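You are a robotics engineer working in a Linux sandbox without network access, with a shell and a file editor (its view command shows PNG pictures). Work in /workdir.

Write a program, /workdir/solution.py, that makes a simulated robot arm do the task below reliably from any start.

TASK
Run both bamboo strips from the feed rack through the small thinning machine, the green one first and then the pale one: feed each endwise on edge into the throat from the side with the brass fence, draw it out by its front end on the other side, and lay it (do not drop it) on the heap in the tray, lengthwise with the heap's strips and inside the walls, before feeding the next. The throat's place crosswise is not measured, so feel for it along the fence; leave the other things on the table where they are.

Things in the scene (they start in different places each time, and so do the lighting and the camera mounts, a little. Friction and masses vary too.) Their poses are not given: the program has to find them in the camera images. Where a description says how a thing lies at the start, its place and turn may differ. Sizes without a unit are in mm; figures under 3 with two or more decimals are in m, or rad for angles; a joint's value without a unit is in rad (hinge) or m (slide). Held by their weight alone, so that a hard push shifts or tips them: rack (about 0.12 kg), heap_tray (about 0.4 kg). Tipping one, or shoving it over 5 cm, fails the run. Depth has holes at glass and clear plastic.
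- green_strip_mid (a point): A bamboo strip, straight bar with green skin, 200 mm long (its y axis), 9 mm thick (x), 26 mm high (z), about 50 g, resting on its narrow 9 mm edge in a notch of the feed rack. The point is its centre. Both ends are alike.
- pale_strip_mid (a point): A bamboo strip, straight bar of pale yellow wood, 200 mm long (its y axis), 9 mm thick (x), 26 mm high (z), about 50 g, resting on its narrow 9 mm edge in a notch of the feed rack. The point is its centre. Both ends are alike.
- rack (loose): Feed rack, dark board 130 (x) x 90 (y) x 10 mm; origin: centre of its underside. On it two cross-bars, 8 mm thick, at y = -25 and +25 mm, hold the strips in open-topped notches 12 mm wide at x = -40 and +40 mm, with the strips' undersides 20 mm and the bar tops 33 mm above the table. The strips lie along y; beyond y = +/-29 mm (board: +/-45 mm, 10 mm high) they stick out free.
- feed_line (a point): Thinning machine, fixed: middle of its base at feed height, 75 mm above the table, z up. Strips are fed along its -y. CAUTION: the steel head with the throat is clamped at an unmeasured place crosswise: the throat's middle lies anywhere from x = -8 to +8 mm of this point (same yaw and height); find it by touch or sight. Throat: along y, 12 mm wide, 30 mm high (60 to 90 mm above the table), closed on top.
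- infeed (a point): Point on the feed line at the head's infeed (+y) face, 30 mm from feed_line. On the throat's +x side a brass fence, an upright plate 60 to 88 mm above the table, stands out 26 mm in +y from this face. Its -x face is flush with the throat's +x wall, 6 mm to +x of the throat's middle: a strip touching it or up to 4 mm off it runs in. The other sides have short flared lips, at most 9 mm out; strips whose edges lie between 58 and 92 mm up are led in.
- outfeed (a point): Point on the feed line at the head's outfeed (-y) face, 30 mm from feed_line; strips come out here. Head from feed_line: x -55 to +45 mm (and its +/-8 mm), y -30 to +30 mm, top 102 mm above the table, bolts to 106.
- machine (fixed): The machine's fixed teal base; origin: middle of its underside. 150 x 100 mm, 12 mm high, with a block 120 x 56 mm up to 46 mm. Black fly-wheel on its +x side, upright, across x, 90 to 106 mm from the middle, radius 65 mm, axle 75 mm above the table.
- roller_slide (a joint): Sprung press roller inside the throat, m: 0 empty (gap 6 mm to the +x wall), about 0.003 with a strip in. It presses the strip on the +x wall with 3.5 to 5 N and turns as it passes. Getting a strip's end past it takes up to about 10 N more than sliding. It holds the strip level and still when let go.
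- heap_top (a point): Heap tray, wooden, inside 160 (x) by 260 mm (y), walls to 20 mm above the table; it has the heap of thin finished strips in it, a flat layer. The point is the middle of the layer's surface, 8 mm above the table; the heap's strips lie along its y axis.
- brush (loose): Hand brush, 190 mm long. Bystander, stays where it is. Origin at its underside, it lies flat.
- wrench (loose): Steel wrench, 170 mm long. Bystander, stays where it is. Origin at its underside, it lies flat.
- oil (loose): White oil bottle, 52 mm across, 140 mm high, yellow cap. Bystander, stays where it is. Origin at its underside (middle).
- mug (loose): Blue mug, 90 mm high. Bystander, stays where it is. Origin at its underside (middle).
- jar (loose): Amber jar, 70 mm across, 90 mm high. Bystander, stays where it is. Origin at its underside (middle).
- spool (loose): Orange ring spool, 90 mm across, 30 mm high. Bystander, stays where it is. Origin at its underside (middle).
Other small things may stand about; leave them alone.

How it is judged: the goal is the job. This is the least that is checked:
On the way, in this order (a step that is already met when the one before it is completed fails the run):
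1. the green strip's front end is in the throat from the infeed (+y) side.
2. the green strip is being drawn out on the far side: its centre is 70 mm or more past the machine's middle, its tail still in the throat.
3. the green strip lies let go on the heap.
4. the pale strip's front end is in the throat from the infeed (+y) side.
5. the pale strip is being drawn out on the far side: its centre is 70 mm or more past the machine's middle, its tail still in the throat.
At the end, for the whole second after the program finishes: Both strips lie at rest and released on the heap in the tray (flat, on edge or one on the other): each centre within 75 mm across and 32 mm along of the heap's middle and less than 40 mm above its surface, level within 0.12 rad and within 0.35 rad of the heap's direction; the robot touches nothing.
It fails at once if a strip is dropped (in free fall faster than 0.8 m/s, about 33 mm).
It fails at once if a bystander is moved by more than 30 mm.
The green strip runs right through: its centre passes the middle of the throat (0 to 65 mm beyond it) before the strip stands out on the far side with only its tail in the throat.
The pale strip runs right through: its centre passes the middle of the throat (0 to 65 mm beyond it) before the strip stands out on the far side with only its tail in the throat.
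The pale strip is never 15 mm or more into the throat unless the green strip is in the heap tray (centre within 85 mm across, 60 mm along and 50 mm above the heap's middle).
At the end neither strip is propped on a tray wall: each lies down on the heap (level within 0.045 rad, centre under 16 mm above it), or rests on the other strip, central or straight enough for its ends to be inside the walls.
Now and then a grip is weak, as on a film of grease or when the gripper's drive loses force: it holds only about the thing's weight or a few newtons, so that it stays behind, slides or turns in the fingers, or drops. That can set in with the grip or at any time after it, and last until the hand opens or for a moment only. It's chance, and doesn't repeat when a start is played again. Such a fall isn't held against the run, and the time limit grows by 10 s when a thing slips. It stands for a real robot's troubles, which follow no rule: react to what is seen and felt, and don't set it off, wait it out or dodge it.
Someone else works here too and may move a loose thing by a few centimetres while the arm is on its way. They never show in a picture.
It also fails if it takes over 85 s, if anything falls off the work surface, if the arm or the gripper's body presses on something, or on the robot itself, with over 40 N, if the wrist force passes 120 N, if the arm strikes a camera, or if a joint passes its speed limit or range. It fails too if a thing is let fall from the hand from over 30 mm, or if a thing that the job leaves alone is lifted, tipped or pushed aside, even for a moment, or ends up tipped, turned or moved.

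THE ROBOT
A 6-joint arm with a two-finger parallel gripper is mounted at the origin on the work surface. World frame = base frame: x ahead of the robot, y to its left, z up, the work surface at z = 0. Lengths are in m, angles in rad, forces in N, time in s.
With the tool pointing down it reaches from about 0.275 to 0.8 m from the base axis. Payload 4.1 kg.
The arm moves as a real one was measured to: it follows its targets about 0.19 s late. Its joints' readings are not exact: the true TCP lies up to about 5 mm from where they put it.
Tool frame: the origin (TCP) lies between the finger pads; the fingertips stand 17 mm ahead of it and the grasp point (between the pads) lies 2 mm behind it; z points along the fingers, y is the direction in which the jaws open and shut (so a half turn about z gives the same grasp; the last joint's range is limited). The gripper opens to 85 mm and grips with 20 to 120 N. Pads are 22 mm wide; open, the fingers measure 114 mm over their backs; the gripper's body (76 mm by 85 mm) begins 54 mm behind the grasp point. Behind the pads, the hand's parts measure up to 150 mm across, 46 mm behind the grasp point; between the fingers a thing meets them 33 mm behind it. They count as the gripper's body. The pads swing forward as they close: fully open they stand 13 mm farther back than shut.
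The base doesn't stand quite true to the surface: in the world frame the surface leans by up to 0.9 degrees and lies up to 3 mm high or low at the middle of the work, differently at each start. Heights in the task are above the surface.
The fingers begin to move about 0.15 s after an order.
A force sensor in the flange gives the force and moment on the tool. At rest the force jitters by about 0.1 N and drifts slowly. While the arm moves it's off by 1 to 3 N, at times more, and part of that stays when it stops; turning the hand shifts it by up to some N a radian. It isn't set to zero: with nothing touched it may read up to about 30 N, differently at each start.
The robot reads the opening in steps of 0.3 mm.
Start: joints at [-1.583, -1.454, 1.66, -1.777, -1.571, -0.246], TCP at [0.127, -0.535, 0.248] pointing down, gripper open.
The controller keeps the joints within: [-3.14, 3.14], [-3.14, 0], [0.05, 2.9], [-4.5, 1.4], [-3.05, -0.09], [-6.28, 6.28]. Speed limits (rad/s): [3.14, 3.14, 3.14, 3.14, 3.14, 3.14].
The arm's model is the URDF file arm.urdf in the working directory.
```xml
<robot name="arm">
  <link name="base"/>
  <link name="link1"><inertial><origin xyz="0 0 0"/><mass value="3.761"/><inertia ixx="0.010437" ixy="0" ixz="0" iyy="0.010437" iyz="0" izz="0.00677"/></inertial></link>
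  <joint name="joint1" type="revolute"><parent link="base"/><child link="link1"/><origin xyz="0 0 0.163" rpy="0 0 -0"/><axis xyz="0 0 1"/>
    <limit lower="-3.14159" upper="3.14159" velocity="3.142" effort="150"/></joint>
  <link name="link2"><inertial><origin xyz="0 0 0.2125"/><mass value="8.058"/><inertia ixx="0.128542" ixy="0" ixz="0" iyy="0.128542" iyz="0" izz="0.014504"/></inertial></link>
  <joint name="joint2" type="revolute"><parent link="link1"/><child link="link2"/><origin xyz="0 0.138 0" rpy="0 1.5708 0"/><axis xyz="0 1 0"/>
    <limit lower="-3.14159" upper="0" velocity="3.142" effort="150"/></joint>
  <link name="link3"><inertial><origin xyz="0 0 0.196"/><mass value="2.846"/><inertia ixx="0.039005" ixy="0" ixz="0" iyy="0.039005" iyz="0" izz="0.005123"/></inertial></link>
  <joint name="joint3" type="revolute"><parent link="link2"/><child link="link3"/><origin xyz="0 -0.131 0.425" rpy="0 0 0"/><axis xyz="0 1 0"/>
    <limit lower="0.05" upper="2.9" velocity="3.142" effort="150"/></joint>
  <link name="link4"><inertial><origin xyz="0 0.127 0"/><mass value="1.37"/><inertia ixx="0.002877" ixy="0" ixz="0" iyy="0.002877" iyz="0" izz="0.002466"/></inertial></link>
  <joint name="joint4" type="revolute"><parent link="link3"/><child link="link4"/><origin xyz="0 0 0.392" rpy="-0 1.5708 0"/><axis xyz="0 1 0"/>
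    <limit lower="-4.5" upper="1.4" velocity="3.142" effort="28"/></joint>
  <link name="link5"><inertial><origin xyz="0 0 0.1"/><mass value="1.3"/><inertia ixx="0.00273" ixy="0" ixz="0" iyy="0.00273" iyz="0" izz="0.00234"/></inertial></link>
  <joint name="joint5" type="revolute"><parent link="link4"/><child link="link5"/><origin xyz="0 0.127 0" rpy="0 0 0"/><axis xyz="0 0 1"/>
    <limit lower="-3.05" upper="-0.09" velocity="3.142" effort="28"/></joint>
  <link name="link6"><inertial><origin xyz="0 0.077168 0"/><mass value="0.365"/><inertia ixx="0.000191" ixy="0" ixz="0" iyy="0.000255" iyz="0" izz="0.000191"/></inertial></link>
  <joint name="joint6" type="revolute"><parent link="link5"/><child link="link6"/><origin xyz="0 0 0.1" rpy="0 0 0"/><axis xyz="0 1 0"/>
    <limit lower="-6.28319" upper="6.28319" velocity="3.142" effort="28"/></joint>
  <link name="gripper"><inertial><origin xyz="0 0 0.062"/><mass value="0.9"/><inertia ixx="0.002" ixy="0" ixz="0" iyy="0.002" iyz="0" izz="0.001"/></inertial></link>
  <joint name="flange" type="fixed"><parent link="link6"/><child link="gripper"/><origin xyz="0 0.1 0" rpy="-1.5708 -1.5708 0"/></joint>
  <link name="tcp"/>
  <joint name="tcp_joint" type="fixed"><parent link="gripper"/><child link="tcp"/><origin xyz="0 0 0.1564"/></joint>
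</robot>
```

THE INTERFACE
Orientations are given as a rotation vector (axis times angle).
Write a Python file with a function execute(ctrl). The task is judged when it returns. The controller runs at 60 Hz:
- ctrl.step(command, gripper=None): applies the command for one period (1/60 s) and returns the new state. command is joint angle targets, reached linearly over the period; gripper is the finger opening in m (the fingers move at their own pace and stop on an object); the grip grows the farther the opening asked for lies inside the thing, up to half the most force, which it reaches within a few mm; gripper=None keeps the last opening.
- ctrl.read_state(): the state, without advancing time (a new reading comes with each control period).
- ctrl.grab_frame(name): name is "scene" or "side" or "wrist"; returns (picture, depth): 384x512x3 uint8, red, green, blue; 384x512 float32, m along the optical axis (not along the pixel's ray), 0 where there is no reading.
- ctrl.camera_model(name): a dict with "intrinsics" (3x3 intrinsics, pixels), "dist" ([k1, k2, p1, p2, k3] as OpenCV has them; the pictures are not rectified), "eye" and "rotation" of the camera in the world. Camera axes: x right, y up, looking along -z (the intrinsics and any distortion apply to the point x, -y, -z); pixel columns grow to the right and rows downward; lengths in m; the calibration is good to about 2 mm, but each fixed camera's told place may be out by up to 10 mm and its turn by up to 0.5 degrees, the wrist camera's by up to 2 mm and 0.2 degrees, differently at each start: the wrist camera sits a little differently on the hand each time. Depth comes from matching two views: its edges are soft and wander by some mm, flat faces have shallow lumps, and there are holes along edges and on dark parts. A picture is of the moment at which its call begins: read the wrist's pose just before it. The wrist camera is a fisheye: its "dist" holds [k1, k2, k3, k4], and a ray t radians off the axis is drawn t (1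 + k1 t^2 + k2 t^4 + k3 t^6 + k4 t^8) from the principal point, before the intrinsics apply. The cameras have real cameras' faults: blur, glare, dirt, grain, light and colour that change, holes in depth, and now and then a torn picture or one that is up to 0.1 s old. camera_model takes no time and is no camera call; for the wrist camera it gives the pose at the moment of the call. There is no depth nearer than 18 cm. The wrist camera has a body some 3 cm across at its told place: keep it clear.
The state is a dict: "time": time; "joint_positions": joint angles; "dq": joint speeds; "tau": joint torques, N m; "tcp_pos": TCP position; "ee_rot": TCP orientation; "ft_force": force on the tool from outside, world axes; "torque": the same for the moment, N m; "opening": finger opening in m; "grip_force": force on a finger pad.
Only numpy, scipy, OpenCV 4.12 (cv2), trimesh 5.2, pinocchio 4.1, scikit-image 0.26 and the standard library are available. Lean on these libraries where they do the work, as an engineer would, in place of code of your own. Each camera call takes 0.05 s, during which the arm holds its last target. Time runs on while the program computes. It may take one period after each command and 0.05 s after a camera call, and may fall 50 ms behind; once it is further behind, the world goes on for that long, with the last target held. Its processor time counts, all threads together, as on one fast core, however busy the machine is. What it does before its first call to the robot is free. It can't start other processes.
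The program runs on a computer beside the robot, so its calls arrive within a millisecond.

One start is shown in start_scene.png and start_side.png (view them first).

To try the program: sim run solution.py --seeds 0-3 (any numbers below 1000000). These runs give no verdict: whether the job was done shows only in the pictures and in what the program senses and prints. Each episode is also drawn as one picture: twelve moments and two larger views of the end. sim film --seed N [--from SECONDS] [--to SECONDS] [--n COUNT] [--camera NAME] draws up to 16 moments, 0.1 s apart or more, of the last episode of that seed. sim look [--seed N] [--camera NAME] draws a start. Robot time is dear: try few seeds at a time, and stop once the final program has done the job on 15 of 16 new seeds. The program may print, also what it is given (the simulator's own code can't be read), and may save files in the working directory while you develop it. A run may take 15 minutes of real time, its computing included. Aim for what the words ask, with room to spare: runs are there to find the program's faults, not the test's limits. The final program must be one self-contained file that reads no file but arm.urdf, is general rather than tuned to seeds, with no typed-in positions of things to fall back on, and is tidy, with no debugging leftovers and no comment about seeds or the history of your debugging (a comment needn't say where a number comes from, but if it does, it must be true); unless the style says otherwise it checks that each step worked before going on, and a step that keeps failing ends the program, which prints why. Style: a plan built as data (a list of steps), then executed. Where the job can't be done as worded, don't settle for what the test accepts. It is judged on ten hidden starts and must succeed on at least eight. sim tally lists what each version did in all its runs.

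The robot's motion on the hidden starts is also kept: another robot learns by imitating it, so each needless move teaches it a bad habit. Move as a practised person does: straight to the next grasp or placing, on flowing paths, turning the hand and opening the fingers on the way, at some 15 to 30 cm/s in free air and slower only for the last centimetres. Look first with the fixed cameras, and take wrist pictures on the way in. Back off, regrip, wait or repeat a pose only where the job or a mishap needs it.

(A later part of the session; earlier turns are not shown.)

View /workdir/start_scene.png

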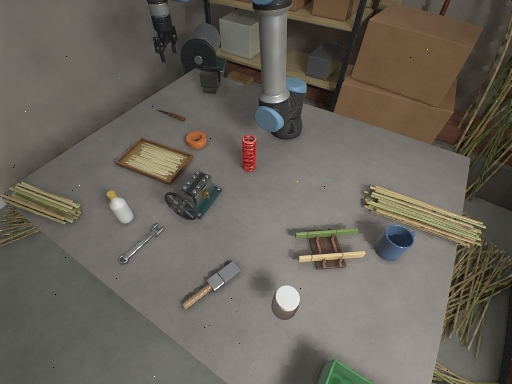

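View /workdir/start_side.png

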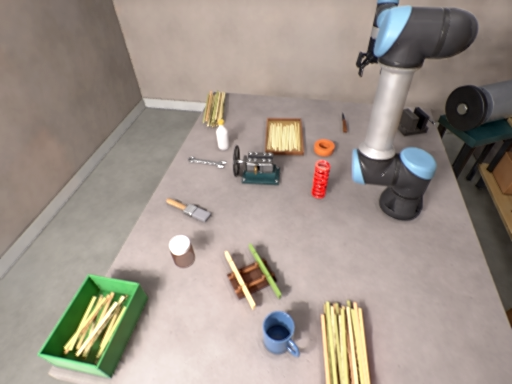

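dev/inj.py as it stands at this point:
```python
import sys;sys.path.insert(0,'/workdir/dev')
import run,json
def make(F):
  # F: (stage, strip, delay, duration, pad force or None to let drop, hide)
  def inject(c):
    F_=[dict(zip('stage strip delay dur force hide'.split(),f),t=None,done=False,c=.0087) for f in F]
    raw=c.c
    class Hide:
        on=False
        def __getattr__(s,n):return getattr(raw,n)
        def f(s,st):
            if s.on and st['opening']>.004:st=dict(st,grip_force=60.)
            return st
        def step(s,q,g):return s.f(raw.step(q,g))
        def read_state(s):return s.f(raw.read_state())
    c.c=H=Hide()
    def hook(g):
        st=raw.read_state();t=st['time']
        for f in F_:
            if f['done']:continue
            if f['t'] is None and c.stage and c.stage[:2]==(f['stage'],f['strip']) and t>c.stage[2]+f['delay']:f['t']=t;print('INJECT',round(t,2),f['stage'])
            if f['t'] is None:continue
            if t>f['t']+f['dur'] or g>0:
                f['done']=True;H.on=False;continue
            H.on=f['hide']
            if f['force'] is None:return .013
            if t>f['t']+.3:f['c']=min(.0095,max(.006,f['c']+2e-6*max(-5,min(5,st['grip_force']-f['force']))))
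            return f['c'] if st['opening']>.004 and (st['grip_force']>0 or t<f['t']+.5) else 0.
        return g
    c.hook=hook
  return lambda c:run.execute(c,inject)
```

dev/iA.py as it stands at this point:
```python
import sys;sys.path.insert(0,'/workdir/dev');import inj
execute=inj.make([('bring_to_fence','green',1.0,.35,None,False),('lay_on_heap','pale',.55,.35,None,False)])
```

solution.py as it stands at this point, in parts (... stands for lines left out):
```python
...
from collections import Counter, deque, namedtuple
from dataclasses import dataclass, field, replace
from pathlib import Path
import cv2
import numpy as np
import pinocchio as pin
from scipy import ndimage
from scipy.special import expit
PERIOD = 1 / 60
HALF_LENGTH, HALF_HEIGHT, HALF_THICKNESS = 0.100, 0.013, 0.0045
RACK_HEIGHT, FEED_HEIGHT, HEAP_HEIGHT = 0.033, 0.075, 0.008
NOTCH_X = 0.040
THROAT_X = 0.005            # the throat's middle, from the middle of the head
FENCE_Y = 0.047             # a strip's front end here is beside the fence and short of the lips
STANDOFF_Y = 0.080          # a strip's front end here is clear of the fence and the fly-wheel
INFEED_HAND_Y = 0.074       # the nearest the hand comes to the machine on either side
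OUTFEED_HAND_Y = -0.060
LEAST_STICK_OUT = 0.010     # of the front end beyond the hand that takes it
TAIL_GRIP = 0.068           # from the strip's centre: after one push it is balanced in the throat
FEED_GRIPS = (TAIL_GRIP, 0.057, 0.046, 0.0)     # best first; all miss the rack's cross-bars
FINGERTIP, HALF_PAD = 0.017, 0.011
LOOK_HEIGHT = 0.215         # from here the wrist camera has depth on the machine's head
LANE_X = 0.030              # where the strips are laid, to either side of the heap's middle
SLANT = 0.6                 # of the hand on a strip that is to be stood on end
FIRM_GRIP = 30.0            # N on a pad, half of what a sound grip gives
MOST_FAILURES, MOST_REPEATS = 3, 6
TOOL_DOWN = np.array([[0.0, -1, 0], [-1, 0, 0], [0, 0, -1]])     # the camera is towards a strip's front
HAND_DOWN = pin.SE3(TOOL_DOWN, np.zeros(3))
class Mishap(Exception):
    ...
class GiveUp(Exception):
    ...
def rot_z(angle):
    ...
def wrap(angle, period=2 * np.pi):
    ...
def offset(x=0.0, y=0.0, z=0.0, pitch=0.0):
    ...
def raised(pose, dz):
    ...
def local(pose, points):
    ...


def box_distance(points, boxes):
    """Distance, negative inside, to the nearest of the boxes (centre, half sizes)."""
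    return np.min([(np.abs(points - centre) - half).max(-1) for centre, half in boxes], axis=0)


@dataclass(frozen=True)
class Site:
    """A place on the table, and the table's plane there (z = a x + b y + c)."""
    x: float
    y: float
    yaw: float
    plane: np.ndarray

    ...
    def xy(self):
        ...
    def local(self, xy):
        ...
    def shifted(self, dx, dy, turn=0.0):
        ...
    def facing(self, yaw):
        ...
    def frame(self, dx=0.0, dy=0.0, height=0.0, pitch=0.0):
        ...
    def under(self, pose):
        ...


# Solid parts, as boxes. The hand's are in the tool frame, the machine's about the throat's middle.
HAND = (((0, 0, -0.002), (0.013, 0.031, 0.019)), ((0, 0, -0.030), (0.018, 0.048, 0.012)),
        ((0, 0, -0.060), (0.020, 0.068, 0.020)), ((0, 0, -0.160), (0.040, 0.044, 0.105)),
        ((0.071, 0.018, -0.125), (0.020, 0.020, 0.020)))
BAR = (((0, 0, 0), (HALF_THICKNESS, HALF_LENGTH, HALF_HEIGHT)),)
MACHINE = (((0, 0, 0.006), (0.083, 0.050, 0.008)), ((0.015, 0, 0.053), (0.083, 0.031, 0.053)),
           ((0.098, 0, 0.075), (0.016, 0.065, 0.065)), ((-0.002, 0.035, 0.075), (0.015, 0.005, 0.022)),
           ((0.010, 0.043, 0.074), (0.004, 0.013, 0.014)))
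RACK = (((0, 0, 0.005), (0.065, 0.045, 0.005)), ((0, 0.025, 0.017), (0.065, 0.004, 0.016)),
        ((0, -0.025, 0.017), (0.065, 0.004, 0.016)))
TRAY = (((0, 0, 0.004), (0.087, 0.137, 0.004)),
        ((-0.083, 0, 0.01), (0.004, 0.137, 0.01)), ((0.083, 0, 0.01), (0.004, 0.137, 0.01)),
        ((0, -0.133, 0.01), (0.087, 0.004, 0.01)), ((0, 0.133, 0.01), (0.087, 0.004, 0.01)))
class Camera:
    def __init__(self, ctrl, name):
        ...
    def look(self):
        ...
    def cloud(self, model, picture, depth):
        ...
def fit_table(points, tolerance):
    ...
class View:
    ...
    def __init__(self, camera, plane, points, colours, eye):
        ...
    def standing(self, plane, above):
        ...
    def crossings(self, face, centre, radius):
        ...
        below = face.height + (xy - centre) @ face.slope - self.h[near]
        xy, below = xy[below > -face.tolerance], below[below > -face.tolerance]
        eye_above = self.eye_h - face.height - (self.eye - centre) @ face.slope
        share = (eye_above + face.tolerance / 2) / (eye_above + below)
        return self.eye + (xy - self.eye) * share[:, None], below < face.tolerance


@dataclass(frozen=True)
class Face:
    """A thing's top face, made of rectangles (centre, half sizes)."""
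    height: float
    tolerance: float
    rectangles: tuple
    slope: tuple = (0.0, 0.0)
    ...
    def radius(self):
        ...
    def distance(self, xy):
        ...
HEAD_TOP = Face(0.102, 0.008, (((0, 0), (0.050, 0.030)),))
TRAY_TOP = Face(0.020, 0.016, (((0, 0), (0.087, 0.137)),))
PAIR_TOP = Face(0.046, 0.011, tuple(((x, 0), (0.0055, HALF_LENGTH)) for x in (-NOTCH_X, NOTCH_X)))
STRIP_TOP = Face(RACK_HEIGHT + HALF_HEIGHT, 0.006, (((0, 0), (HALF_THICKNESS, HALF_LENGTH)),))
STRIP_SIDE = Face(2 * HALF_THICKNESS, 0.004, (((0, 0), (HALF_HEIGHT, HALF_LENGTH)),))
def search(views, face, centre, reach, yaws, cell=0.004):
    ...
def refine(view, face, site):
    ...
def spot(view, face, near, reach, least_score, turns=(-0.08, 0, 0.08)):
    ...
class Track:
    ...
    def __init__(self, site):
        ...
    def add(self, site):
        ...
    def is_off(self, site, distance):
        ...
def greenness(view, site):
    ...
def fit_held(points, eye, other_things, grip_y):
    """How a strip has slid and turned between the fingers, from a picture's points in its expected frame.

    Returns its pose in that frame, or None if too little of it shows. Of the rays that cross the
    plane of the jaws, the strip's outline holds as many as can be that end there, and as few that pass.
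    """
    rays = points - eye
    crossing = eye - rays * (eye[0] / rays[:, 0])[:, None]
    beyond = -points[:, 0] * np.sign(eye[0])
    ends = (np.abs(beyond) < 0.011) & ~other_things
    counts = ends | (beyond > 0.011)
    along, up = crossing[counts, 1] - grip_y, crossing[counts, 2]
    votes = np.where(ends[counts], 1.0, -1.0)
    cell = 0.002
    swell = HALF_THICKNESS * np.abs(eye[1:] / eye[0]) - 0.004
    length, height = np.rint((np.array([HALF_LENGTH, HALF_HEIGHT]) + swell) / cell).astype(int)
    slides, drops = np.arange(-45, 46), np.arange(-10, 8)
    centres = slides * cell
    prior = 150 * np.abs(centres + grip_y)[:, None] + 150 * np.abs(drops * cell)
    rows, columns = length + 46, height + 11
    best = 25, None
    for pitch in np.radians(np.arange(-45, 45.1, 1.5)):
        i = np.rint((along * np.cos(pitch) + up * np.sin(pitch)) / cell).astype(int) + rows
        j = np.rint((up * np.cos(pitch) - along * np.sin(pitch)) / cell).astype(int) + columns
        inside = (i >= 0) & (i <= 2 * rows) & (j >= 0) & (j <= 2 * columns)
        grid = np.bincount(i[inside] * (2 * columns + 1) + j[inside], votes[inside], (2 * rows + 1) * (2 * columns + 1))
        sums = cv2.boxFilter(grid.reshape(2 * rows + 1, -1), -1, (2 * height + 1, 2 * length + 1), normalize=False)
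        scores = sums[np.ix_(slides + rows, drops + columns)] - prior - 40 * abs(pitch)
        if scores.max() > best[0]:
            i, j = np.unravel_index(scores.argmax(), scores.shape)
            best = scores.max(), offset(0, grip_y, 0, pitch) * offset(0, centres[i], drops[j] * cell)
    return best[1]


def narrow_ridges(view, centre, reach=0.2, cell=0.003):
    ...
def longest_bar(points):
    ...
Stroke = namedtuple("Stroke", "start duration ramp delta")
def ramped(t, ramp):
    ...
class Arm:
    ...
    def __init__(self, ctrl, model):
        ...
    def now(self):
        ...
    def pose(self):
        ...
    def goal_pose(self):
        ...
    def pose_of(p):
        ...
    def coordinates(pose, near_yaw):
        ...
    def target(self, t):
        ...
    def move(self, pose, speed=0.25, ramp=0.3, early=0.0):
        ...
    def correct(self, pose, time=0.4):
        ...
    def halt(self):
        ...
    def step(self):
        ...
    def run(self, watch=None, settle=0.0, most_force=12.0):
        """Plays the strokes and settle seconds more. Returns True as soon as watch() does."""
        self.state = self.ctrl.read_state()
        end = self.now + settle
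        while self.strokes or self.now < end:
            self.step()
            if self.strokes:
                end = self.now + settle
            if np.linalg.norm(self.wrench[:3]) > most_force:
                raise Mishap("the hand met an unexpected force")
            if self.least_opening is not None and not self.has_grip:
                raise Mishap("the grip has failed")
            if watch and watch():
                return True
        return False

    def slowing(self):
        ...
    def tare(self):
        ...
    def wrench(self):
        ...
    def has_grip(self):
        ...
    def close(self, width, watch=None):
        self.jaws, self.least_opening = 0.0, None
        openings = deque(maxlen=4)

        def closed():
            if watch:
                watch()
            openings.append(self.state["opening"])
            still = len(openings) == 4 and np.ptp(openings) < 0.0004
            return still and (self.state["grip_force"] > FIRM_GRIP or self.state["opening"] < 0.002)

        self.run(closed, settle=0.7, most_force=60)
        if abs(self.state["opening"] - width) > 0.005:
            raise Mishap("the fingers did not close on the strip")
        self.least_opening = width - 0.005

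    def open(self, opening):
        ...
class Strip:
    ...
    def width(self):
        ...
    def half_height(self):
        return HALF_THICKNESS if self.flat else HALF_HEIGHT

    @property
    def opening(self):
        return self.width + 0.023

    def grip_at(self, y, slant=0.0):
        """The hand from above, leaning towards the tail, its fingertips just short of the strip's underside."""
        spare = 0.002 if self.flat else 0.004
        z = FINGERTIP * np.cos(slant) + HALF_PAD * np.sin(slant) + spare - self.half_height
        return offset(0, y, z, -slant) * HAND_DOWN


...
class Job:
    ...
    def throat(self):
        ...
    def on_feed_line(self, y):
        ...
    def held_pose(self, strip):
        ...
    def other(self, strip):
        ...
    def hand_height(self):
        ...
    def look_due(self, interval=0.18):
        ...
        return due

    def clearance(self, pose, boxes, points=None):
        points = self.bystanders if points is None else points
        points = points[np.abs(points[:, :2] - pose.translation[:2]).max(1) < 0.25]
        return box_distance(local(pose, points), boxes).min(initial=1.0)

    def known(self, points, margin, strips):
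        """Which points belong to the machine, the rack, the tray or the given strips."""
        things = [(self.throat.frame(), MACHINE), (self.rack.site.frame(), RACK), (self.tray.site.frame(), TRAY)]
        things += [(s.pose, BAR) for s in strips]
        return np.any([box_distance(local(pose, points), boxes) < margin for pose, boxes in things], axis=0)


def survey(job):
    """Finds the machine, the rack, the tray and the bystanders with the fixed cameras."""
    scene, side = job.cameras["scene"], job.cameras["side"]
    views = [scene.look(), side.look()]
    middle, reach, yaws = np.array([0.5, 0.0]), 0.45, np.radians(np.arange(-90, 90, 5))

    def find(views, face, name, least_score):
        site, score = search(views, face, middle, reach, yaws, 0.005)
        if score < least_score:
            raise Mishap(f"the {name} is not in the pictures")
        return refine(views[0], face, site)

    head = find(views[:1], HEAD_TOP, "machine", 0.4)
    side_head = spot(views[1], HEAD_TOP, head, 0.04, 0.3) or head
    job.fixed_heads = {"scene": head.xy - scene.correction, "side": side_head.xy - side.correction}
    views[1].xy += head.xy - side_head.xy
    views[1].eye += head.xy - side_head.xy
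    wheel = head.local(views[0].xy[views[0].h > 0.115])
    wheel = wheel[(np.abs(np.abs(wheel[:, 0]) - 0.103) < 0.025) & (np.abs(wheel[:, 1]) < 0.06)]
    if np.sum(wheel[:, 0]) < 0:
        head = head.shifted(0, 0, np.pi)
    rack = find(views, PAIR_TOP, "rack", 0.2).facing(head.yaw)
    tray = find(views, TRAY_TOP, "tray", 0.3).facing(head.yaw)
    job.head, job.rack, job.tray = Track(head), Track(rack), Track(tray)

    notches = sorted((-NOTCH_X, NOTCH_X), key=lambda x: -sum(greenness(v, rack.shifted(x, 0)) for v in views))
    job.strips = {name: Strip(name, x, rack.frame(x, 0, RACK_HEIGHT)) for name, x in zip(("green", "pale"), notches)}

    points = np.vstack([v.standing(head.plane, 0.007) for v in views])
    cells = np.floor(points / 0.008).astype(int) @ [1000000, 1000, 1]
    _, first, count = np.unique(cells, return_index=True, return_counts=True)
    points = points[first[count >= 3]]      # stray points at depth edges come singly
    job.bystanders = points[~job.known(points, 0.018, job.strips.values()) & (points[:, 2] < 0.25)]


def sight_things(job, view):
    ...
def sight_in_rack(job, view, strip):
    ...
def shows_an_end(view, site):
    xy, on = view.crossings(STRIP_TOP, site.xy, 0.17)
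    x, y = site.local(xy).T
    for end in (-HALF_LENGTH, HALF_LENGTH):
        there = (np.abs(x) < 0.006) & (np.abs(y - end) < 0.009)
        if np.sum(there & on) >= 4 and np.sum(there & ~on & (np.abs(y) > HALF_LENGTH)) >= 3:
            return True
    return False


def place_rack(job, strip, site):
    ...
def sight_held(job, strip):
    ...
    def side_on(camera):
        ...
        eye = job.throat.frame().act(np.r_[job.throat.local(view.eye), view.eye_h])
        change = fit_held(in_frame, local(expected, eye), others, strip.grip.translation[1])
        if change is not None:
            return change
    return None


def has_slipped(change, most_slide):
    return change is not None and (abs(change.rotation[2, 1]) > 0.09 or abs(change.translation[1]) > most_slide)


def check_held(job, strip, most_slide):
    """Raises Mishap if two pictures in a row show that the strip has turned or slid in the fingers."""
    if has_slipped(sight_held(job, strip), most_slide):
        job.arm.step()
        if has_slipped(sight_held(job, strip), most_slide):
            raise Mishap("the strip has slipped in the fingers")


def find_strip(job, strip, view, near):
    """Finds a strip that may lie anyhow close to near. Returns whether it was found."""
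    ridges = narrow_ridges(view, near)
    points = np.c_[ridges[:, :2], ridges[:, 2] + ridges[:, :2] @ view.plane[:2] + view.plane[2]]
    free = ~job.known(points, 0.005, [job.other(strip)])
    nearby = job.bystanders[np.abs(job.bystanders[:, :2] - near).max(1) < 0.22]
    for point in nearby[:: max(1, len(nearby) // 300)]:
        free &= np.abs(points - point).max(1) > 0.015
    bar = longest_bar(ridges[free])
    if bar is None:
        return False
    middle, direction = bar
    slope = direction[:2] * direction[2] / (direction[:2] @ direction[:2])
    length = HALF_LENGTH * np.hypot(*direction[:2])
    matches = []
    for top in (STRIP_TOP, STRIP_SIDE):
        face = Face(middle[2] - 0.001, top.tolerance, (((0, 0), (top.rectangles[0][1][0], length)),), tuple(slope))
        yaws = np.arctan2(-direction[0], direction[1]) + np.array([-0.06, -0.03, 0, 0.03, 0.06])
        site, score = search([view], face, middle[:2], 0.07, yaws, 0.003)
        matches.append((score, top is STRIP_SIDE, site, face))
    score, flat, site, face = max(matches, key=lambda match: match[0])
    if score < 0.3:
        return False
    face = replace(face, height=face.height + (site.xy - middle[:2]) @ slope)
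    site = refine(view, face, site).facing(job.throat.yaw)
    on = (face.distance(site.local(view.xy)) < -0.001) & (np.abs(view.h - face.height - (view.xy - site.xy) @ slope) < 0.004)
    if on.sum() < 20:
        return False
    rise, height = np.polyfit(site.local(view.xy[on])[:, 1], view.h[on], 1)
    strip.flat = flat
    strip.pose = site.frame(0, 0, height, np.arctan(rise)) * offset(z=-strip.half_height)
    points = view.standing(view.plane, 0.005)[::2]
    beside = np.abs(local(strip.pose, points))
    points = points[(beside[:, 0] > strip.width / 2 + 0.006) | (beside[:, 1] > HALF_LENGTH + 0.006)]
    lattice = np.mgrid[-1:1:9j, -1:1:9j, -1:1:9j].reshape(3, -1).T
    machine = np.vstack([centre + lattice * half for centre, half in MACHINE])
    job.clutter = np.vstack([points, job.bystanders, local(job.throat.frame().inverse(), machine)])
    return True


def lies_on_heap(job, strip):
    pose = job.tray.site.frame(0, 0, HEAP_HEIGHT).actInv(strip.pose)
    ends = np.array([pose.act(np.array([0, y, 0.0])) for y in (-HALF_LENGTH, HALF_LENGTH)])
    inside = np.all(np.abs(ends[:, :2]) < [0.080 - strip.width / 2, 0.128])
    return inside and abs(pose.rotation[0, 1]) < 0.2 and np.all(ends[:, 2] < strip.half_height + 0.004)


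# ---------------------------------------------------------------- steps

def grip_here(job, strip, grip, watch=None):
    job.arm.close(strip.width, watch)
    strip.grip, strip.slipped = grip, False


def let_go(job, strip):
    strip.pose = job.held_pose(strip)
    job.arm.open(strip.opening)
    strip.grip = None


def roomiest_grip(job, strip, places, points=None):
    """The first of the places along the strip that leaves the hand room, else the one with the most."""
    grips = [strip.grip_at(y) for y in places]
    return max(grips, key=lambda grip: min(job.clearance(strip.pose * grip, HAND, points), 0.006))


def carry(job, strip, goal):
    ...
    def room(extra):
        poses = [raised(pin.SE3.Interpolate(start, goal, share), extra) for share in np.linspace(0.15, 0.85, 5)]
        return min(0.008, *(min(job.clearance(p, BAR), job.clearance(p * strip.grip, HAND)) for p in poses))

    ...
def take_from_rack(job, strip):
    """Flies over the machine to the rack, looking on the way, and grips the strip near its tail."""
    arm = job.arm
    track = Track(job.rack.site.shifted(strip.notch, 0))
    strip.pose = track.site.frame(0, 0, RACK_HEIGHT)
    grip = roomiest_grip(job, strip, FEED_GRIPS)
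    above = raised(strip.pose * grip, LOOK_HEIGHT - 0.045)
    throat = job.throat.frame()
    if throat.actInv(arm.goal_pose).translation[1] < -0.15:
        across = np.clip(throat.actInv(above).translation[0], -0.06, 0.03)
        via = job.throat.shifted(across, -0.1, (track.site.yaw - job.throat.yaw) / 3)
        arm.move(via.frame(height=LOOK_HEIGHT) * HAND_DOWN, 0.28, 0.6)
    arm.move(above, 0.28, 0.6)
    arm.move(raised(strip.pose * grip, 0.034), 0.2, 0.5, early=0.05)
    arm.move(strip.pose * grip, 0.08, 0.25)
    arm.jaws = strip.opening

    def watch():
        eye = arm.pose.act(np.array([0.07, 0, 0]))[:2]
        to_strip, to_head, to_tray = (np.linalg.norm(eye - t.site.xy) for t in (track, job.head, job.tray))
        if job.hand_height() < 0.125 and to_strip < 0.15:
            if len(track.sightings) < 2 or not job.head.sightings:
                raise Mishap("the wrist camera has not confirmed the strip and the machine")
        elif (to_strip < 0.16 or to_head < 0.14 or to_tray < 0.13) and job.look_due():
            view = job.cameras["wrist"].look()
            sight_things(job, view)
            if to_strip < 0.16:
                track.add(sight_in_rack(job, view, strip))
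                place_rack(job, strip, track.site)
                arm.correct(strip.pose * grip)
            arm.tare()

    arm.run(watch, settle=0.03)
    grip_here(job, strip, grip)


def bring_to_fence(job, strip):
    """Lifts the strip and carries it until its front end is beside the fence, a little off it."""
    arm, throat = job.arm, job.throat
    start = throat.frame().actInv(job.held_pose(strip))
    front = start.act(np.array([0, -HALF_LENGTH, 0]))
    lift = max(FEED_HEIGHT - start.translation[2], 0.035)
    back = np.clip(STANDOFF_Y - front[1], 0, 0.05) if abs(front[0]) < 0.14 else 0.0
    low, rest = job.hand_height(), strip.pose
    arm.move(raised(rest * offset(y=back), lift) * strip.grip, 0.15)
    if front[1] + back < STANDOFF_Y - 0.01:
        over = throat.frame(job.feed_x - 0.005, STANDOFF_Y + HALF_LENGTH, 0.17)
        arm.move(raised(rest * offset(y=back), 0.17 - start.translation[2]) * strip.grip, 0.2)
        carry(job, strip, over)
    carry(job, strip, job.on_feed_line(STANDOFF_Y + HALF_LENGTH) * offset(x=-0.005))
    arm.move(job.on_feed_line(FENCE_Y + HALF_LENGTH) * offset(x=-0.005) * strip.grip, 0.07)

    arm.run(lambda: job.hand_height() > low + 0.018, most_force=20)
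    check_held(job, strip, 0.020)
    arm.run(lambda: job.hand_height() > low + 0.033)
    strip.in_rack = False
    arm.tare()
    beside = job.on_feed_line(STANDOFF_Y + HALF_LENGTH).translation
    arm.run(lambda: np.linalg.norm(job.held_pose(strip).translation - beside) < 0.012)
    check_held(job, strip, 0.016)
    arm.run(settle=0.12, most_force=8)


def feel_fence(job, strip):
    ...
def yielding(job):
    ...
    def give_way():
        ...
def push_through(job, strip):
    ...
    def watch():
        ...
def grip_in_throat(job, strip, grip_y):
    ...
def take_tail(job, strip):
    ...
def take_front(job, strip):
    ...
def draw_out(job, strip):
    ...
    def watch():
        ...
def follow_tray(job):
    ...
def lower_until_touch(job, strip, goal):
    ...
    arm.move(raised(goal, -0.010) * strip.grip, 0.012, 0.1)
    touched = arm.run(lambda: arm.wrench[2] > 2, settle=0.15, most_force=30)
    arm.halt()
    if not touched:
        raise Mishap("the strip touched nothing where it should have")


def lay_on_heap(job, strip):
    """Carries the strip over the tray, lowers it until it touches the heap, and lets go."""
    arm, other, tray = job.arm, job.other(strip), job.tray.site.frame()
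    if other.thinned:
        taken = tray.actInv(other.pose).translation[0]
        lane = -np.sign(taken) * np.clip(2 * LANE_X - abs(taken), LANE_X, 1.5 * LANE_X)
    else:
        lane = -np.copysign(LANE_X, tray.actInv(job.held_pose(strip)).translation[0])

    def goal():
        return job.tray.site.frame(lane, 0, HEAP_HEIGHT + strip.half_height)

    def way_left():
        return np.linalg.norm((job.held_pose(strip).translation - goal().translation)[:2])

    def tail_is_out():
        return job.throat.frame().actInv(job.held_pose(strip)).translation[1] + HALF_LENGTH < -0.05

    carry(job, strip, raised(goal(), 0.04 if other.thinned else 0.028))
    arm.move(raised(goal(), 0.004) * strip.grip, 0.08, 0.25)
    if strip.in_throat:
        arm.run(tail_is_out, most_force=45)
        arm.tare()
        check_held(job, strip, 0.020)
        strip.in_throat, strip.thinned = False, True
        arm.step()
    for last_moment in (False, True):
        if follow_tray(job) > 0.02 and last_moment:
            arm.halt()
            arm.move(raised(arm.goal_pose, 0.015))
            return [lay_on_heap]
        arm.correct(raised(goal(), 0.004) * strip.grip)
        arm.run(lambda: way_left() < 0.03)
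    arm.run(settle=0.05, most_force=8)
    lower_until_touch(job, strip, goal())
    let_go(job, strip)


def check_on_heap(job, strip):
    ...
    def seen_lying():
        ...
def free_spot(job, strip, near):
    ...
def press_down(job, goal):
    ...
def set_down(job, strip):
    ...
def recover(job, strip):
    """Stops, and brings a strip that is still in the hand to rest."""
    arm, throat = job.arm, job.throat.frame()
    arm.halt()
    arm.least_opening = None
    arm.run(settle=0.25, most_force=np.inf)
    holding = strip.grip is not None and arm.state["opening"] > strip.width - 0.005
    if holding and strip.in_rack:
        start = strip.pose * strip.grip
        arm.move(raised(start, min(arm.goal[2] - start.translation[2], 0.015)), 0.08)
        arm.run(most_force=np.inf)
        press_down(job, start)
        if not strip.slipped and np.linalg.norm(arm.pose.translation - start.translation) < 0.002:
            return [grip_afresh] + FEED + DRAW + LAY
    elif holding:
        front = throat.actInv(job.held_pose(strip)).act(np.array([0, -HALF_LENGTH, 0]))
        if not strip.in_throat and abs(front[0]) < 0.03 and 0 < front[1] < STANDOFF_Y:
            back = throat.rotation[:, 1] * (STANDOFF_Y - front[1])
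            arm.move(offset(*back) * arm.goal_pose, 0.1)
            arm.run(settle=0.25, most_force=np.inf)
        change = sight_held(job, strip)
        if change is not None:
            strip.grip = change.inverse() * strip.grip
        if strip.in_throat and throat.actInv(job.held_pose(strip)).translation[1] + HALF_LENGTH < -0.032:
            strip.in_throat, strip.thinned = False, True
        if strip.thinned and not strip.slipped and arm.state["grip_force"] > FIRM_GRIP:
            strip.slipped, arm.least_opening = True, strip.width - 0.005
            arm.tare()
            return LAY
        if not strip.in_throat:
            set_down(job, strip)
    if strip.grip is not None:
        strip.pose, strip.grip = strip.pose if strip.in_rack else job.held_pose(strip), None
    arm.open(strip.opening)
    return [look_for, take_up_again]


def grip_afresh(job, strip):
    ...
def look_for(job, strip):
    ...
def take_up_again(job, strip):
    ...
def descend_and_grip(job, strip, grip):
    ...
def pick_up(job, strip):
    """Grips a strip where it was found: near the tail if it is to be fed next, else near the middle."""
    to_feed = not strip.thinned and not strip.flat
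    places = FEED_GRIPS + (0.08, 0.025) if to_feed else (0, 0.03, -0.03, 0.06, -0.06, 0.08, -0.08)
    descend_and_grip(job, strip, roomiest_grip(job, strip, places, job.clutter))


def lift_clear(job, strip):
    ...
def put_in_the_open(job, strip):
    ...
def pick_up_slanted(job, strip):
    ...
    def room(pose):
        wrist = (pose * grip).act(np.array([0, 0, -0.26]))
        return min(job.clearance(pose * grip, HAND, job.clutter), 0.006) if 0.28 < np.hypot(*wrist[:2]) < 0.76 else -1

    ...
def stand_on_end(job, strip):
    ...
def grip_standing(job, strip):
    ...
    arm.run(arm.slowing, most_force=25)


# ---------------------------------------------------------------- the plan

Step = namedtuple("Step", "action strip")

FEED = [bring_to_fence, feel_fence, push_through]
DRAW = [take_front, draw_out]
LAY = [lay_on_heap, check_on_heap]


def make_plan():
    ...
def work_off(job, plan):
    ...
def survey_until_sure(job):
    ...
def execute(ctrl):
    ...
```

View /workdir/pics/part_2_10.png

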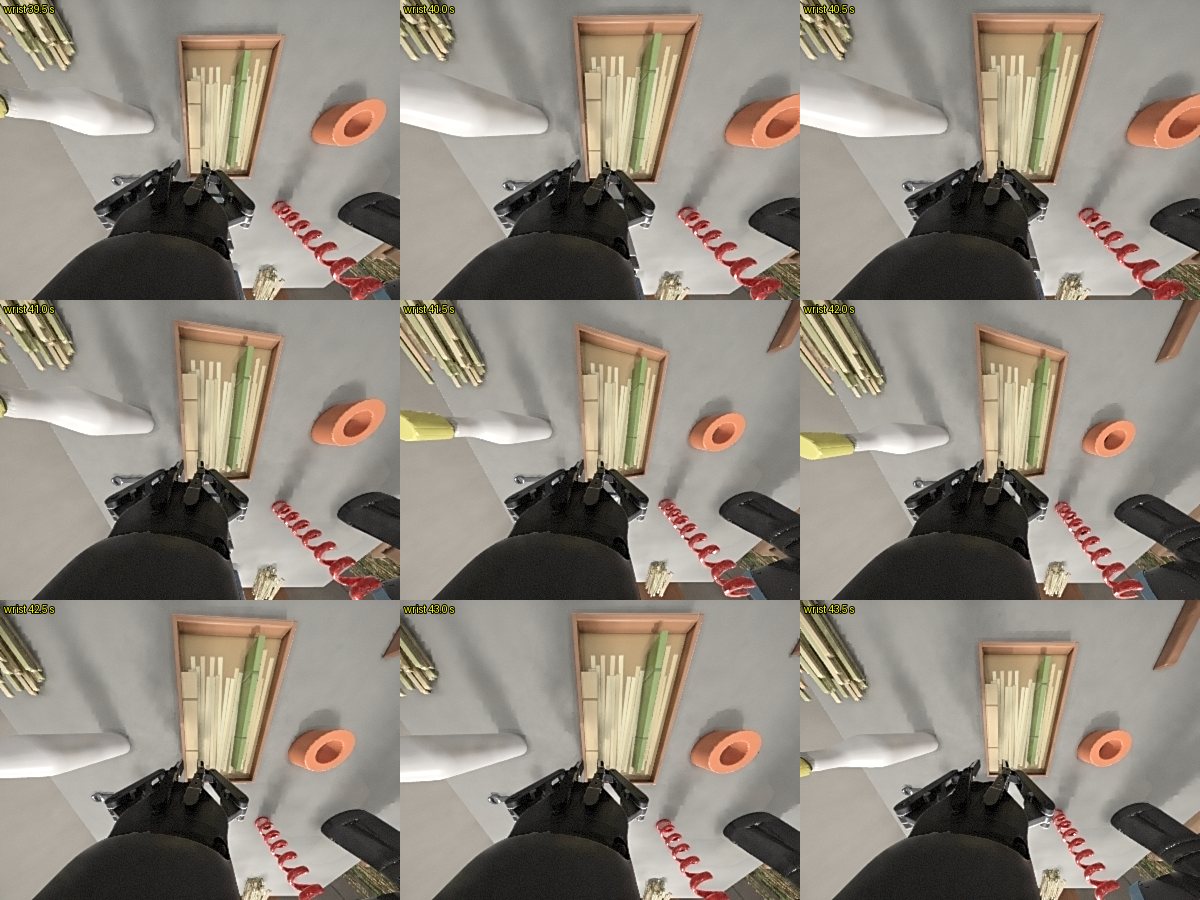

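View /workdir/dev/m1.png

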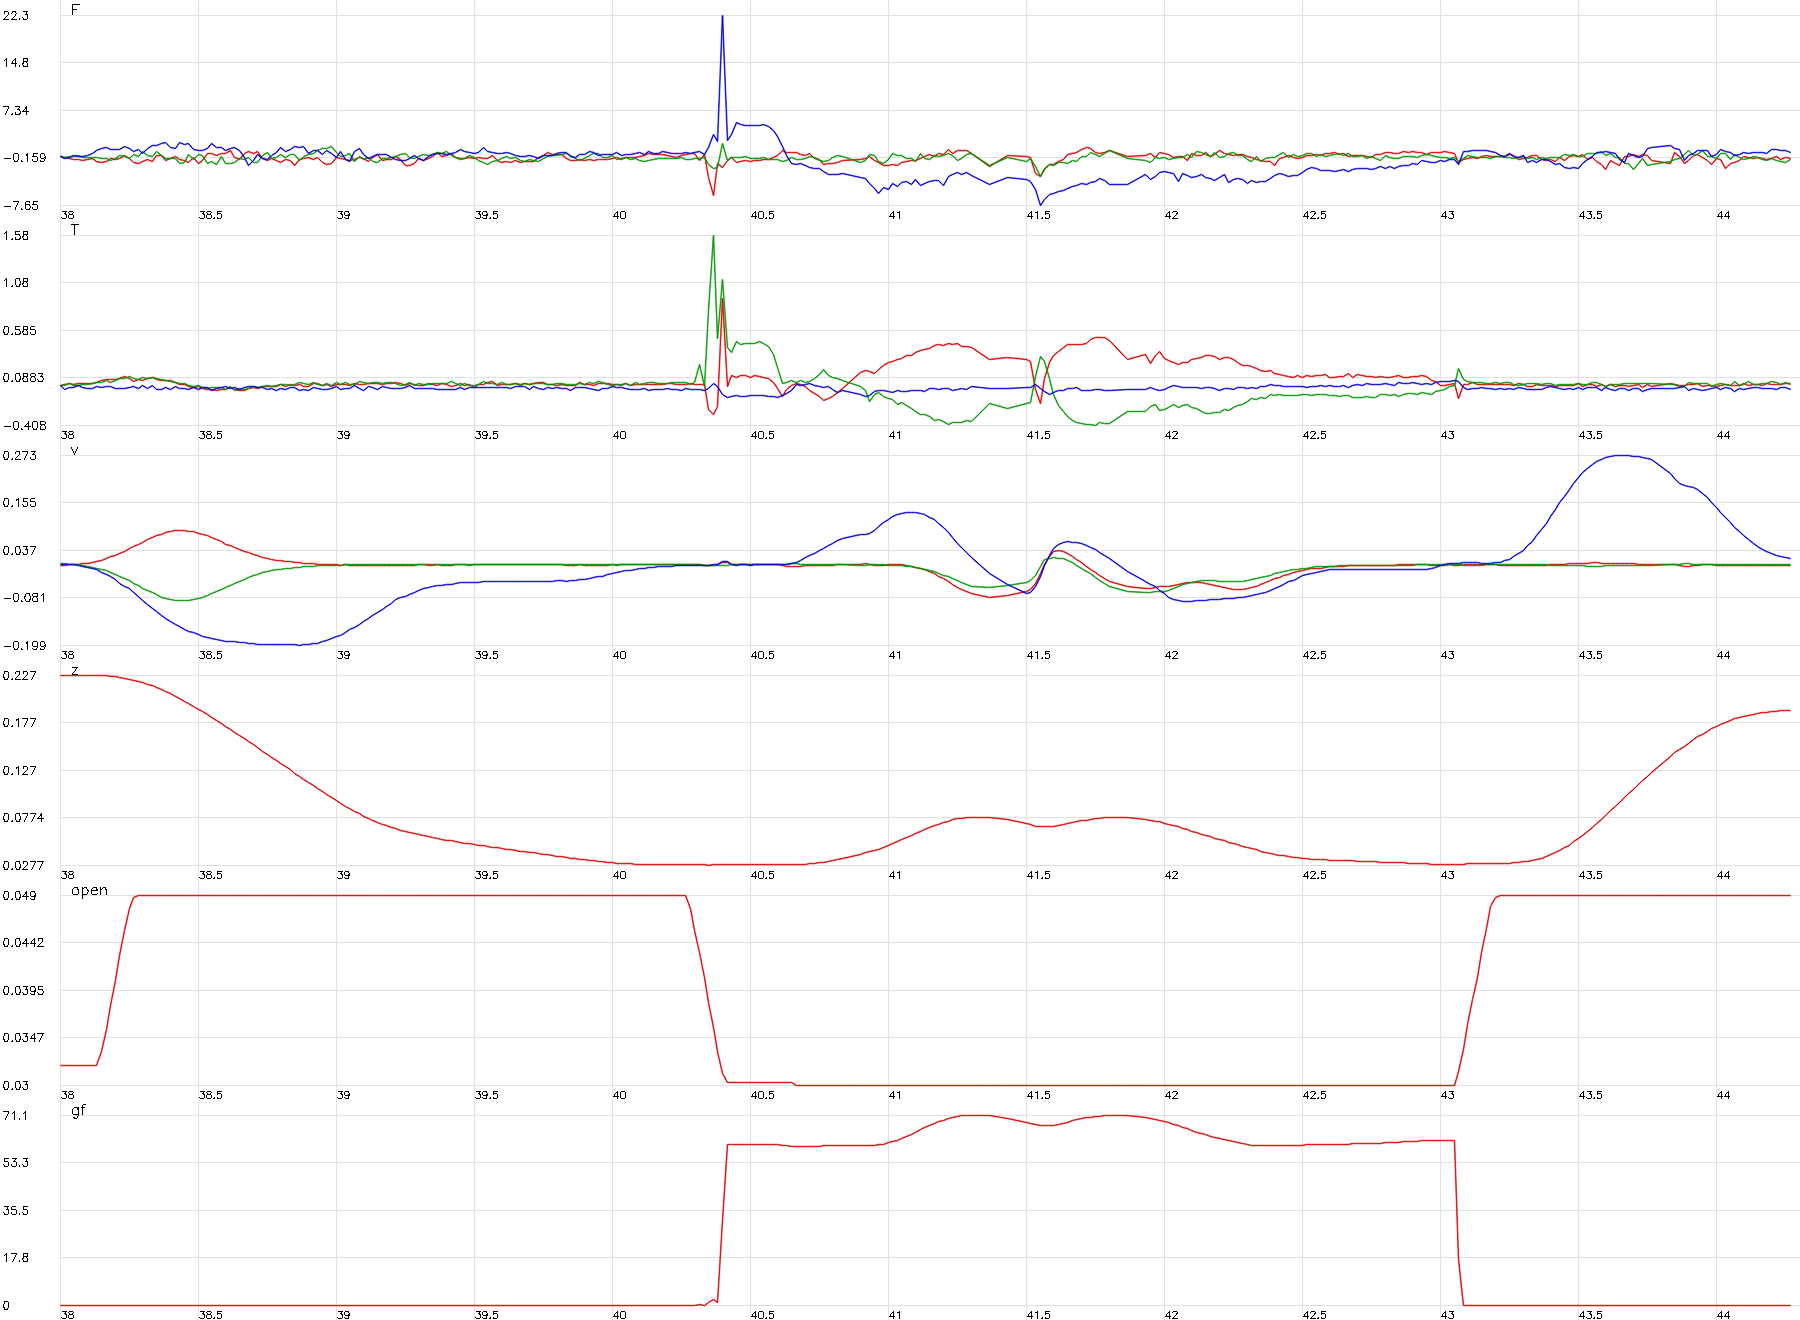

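```bash
cd /workdir; python - <<'E'
s=open('solution.py').read()
def rep(a,b):
    global s
    assert s.count(a)==1,a
    s=s.replace(a,b)
def between(a,b,new):
    global s
    i=s.index(a);j=s.index(b,i);s=s[:i]+new+s[j:]
between("def lies_on_heap","# ---------------------------------------------------------------- steps",'''def lies_on_heap(job, strip):
    """Lengthwise, and with both ends down on the heap, so on no wall."""
    pose = job.tray.site.frame(0, 0, HEAP_HEIGHT).actInv(strip.pose)
    x, y, z = pose.translation
    highest_end = z - strip.half_height + HALF_LENGTH * abs(pose.rotation[2, 1])
    return abs(x) < 0.071 and abs(y) < 0.034 and abs(pose.rotation[0, 1]) < 0.25 and highest_end < 0.005


''')
rep("""        if abs(self.state["opening"] - width) > 0.005:""","""        if not width - 0.004 < self.state["opening"] < width + 0.002:""")
between("    lattice = np.mgrid[-1:1:9j","    return True\n\n\ndef lies","""    modelled = [local(pose.inverse(), lattice(*box)) for pose, boxes in job.fixtures() for box in boxes]
    job.clutter = np.vstack([points, job.bystanders, *modelled])
""")
between("    def known(self","def survey(job)",'''    def fixtures(self):
        return [(self.throat.frame(), MACHINE), (self.rack.site.frame(), RACK), (self.tray.site.frame(), TRAY)]

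    def known(self, points, margin, strips):
        """Which points belong to the machine, the rack, the tray or the given strips."""
        things = self.fixtures() + [(s.pose, s.boxes) for s in strips]
        return np.any([box_distance(local(pose, points), boxes) < margin for pose, boxes in things], axis=0)


''')
rep('''@dataclass(frozen=True)
class Site''','''def lattice(centre, half, spacing=0.012):
    """Points that fill a box."""
    axes = [np.linspace(c - h, c + h, int(2 * h / spacing) + 2) for c, h in zip(centre, half)]
    return np.stack(np.meshgrid(*axes), -1).reshape(-1, 3)


@dataclass(frozen=True)
class Site''')
between("HAND = (","MACHINE = (","""PALM = (((0, 0, -0.030), (0.018, 0.048, 0.012)), ((0, 0, -0.060), (0.020, 0.068, 0.020)),
        ((0, 0, -0.160), (0.040, 0.044, 0.105)), ((0.071, 0.018, -0.125), (0.020, 0.020, 0.020)))
""")
rep('''    def grip_at(self, y, slant=0.0):
        """The hand from above, leaning towards the tail, its fingertips just short of the strip's underside."""''','''    @property
    def boxes(self):
        return (((0, 0, 0), (self.width / 2, HALF_LENGTH, self.half_height)),)

    @property
    def hand_boxes(self):
        """The hand, opened for this strip."""
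        return PALM + (((0, 0, -0.002), (HALF_PAD + 0.002, self.opening / 2 + 0.012, 0.019)),)

    def grip_at(self, y, slant=0.0):
        """The hand from above, leaning towards the tail, its fingertips just short of the strip's underside."""''')
between("def roomiest_grip","def carry",'''def roomiest_grip(job, strip, grips, points=None, enough=0.005):
    """The first of the grips that leaves the hand enough room, else the one that leaves the most."""
    return max(grips, key=lambda grip: min(job.clearance(strip.pose * grip, strip.hand_boxes, points), enough))


''')
rep("min(job.clearance(p, BAR), job.clearance(p * strip.grip, HAND)) for p in poses))","min(job.clearance(p, strip.boxes), job.clearance(p * strip.grip, strip.hand_boxes))\n                            for p in poses))")
rep("roomiest_grip(job, strip, FEED_GRIPS)","roomiest_grip(job, strip, map(strip.grip_at, FEED_GRIPS))")
rep("""    descend_and_grip(job, strip, roomiest_grip(job, strip, places, job.clutter))""","""    grips = [strip.grip_at(y) for y in places]
    if not strip.flat:      # higher up, the fingers pass over a tray wall or the rack's board
        grips += [raised(grip, 0.012) for grip in grips]
    descend_and_grip(job, strip, roomiest_grip(job, strip, grips, job.clutter, 0.001))""")
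rep("""        return min(job.clearance(pose * grip, HAND, job.clutter), 0.006) if 0.28 < np.hypot(*wrist[:2]) < 0.76 else -1""",
"""        in_reach = 0.28 < np.hypot(*wrist[:2]) < 0.76
        return min(job.clearance(pose * grip, strip.hand_boxes, job.clutter), 0.006) if in_reach else -1""")
rep("offset(0, centres[i], drops[j] * cell)","offset(y=centres[i])")
rep("            i, j = np.unravel_index(scores.argmax(), scores.shape)\n","")
rep("offset(y=centres[i])","offset(y=centres[scores.max(1).argmax()])")
between("def has_slipped","def find_strip",'''def has_slipped(change):
    """A strip that slides is mostly left behind, so the limit is closer that way."""
    return change is not None and (abs(change.rotation[2, 1]) > 0.09 or not -0.024 < change.translation[1] < 0.012)


def check_held(job, strip):
    """Raises Mishap if two pictures in a row show that the strip has turned or slid in the fingers."""
    if has_slipped(sight_held(job, strip)):
        job.arm.step()
        if has_slipped(sight_held(job, strip)):
            raise Mishap("the strip has slipped in the fingers")


''')
import re
s=re.sub(r"check_held\(job, strip, 0\.\d+\)","check_held(job, strip)",s)
rep("""    holding = strip.grip is not None and arm.state["opening"] > strip.width - 0.005
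""","""    holding = strip.grip is not None and arm.state["opening"] > strip.width - 0.005
    if strip.grip is not None and not strip.in_rack:
        strip.pose = job.held_pose(strip)
""")
rep("""    if strip.grip is not None:
        strip.pose, strip.grip = strip.pose if strip.in_rack else job.held_pose(strip), None
    arm.open""","""        if arm.state["opening"] > strip.width - 0.005:
            strip.pose = job.held_pose(strip)
    strip.grip = None
    arm.open""")
open('solution.py','w').write(s)
E
cat > dev/iA.py <<'E'
import sys;sys.path.insert(0,'/workdir/dev');import inj
execute=inj.make([('bring_to_fence','green',.8,.3,None,False),('bring_to_fence','pale',.9,9,1.5,True),('lay_on_heap','pale',.2,9,1.5,True)])
E
sim run dev/iA.py --seeds 0,3 --film
```

```text
seed 0: ran (19.38 s, 0.1 s of it while the program computed)
  peaks (forces smoothed over 0.04 s; joint_speed as a share of its limit): {'wrist_N': 45.66, 'joint_speed': 0.31}
  printed:
    survey head(500.0 -46.8 5.4) rack(588.7 226.0 -43.5) tray(479.1 -327.8 2.5) green+0.04 |0.1 take_from_rack - - (630.3 199.6 -42.3) (628.8 198.5 -42.3) (628.4 198.2 -42.0) head(511.7 -50.8 5.6) n5 tray(494.9 -328.2 2.9) n5 s68
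    INJECT 6.32 bring_to_fence
    |5.5 bring_to_fence held:[ 0.  -6.  -1.9] p1.5 y-0.0
    6.5 s, bring_to_fence (green strip): the grip has failed
    |6.5 recover held:[  0.  -16.  -32.3] p21.0 y-0.0 |7.1 look_for (569.5 252.9 -42.8) find:True flat0 [555.6 149.7  31.6] p7.9 y-15.4 |8.4 take_up_again ['pick_up', 'bring_to_fence']
    |8.4 pick_up |11.0 bring_to_fence
    11.2 s, bring_to_fence (green strip): the grip has failed
    |11.2 recover held:[ 0. -6.  0.] p0.0 y-0.0 |13.5 look_for - find:True flat0 [464.7 176.5  36.4] p10.8 y-15.5 |15.2 take_up_again ['pick_up', 'bring_to_fence']
    |15.2 pick_up |17.6 bring_to_fence
    Stopped: bring_to_fence (green strip) has failed 3 times: the grip has failed
    log r 919740
seed 3: ran (80.2 s, 0.23 s of it while the program computed)
  peaks (forces smoothed over 0.04 s; joint_speed as a share of its limit): {'wrist_N': 34.99, 'joint_speed': 0.4}; upsets: ['heap_tray was moved 25 mm at 2.0 s']
  printed:
    survey head(611.9 32.8 -2.7) rack(504.7 208.5 -20.7) tray(597.4 -236.4 8.8) green+0.04 |0.1 take_from_rack - (546.1 190.9 -20.3) (546.5 191.6 -20.3) (546.9 191.6 -20.5) (546.5 191.6 -20.6) head(615.5 28.2 -2.8) n3 tray(592.3 -217.4 9.2) n5 s68
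    INJECT 6.27 bring_to_fence
    |5.5 bring_to_fence held:[ 0.   0.  -1.8] p1.5 y-0.0
    6.4 s, bring_to_fence (green strip): the grip has failed
    |6.4 recover held:None |7.7 look_for (473.7 223.1 -20.4) find:True flat1 [655.9 195.    7.6] p0.2 y0.6 |9.0 take_up_again ['pick_up_slanted']
    |9.0 pick_up_slanted |9.0 pick_up |11.7 lift_clear |12.1 put_in_the_open touch:1.2 |15.1 look_for (474.7 223.4 -20.2) find:True flat1 [557.7 373.3   6.6] p0.3 y0.7 |16.9 take_up_again ['pick_up_slanted']
    |16.9 pick_up_slanted |22.0 lift_clear |22.4 stand_on_end touch:2.5 |27.1 grip_standing |33.2 put_in_the_open touch:-2.6 |36.1 look_for (474.9 223.7 -20.4) find:True flat0 [561.4 371.5  14.8] p0.7 y-2.7 |38.1 take_up_again ['pick_up', 'bring_to_fence']
    |38.1 pick_up |40.5 bring_to_fence held:[ 0.  -2.   1.8] p-1.5 y-0.0 held:[ 0.  -2.   1.8] p-1.5 y-0.0 |42.6 feel_fence x-1.7 d0.000 |43.2 push_through held:[ 0. -2.  0.] p0.0 y-0.0 x-2.2 d0.004 |45.7 take_front |47.7 draw_out |48.8 lay_on_heap held:[ 0.  -9.6  0. ] p0.0 y-0.0   touch:-0.6 |50.8 check_on_heap [-26.5  -5.2  20.5] p-0.1 y-0.0
    |51.7 take_from_rack (471.3 242.4 -20.8) (473.0 222.7 -19.9) (474.1 223.5 -20.1) (473.6 223.1 -20.4) (473.6 223.3 -20.2) head(615.5 28.9 -2.7) n5 tray(591.2 -216.7 9.3) n5 s68
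    INJECT 56.12 bring_to_fence
    |55.2 bring_to_fence held:[ 0.  -3.9 -3.8] p3.0 y-0.0 held:[ 0. -4.  0.] p0.0 y-0.0 |57.0 feel_fence
    58.2 s, feel_fence (pale strip): the strip did not meet the fence
    |58.2 recover held:[  0.    4.5 -24.4] p21.0 y-0.0 |62.9 look_for find:True flat0 [542.8 390.8  14.7] p0.5 y-2.3 |64.6 take_up_again ['pick_up', 'bring_to_fence']
    INJECT 75.8 lay_on_heap
    |64.6 pick_up |67.0 bring_to_fence held:[0. 2. 0.] p0.0 y-0.0 held:[ 0. -2.  0.] p0.0 y-0.0 |69.2 feel_fence x-1.1 d0.004 |70.1 push_through held:[0. 4. 0.] p0.0 y-0.0 x-1.6 d0.003 |72.5 take_front |74.5 draw_out |75.6 lay_on_heap held:[ 0.  -1.6  1.8] p1.5 y-0.0   touch:4.3 |77.3 check_on_heap [37.7 -4.7 20.3] p-0.0 y0.2
    Both strips are thinned and lie on the heap.
    log r 926593
seed 0 drawn, picture: /workdir/pics/film_33_0.png
seed 3 drawn, picture: /workdir/pics/film_33_3.png
2 run
```

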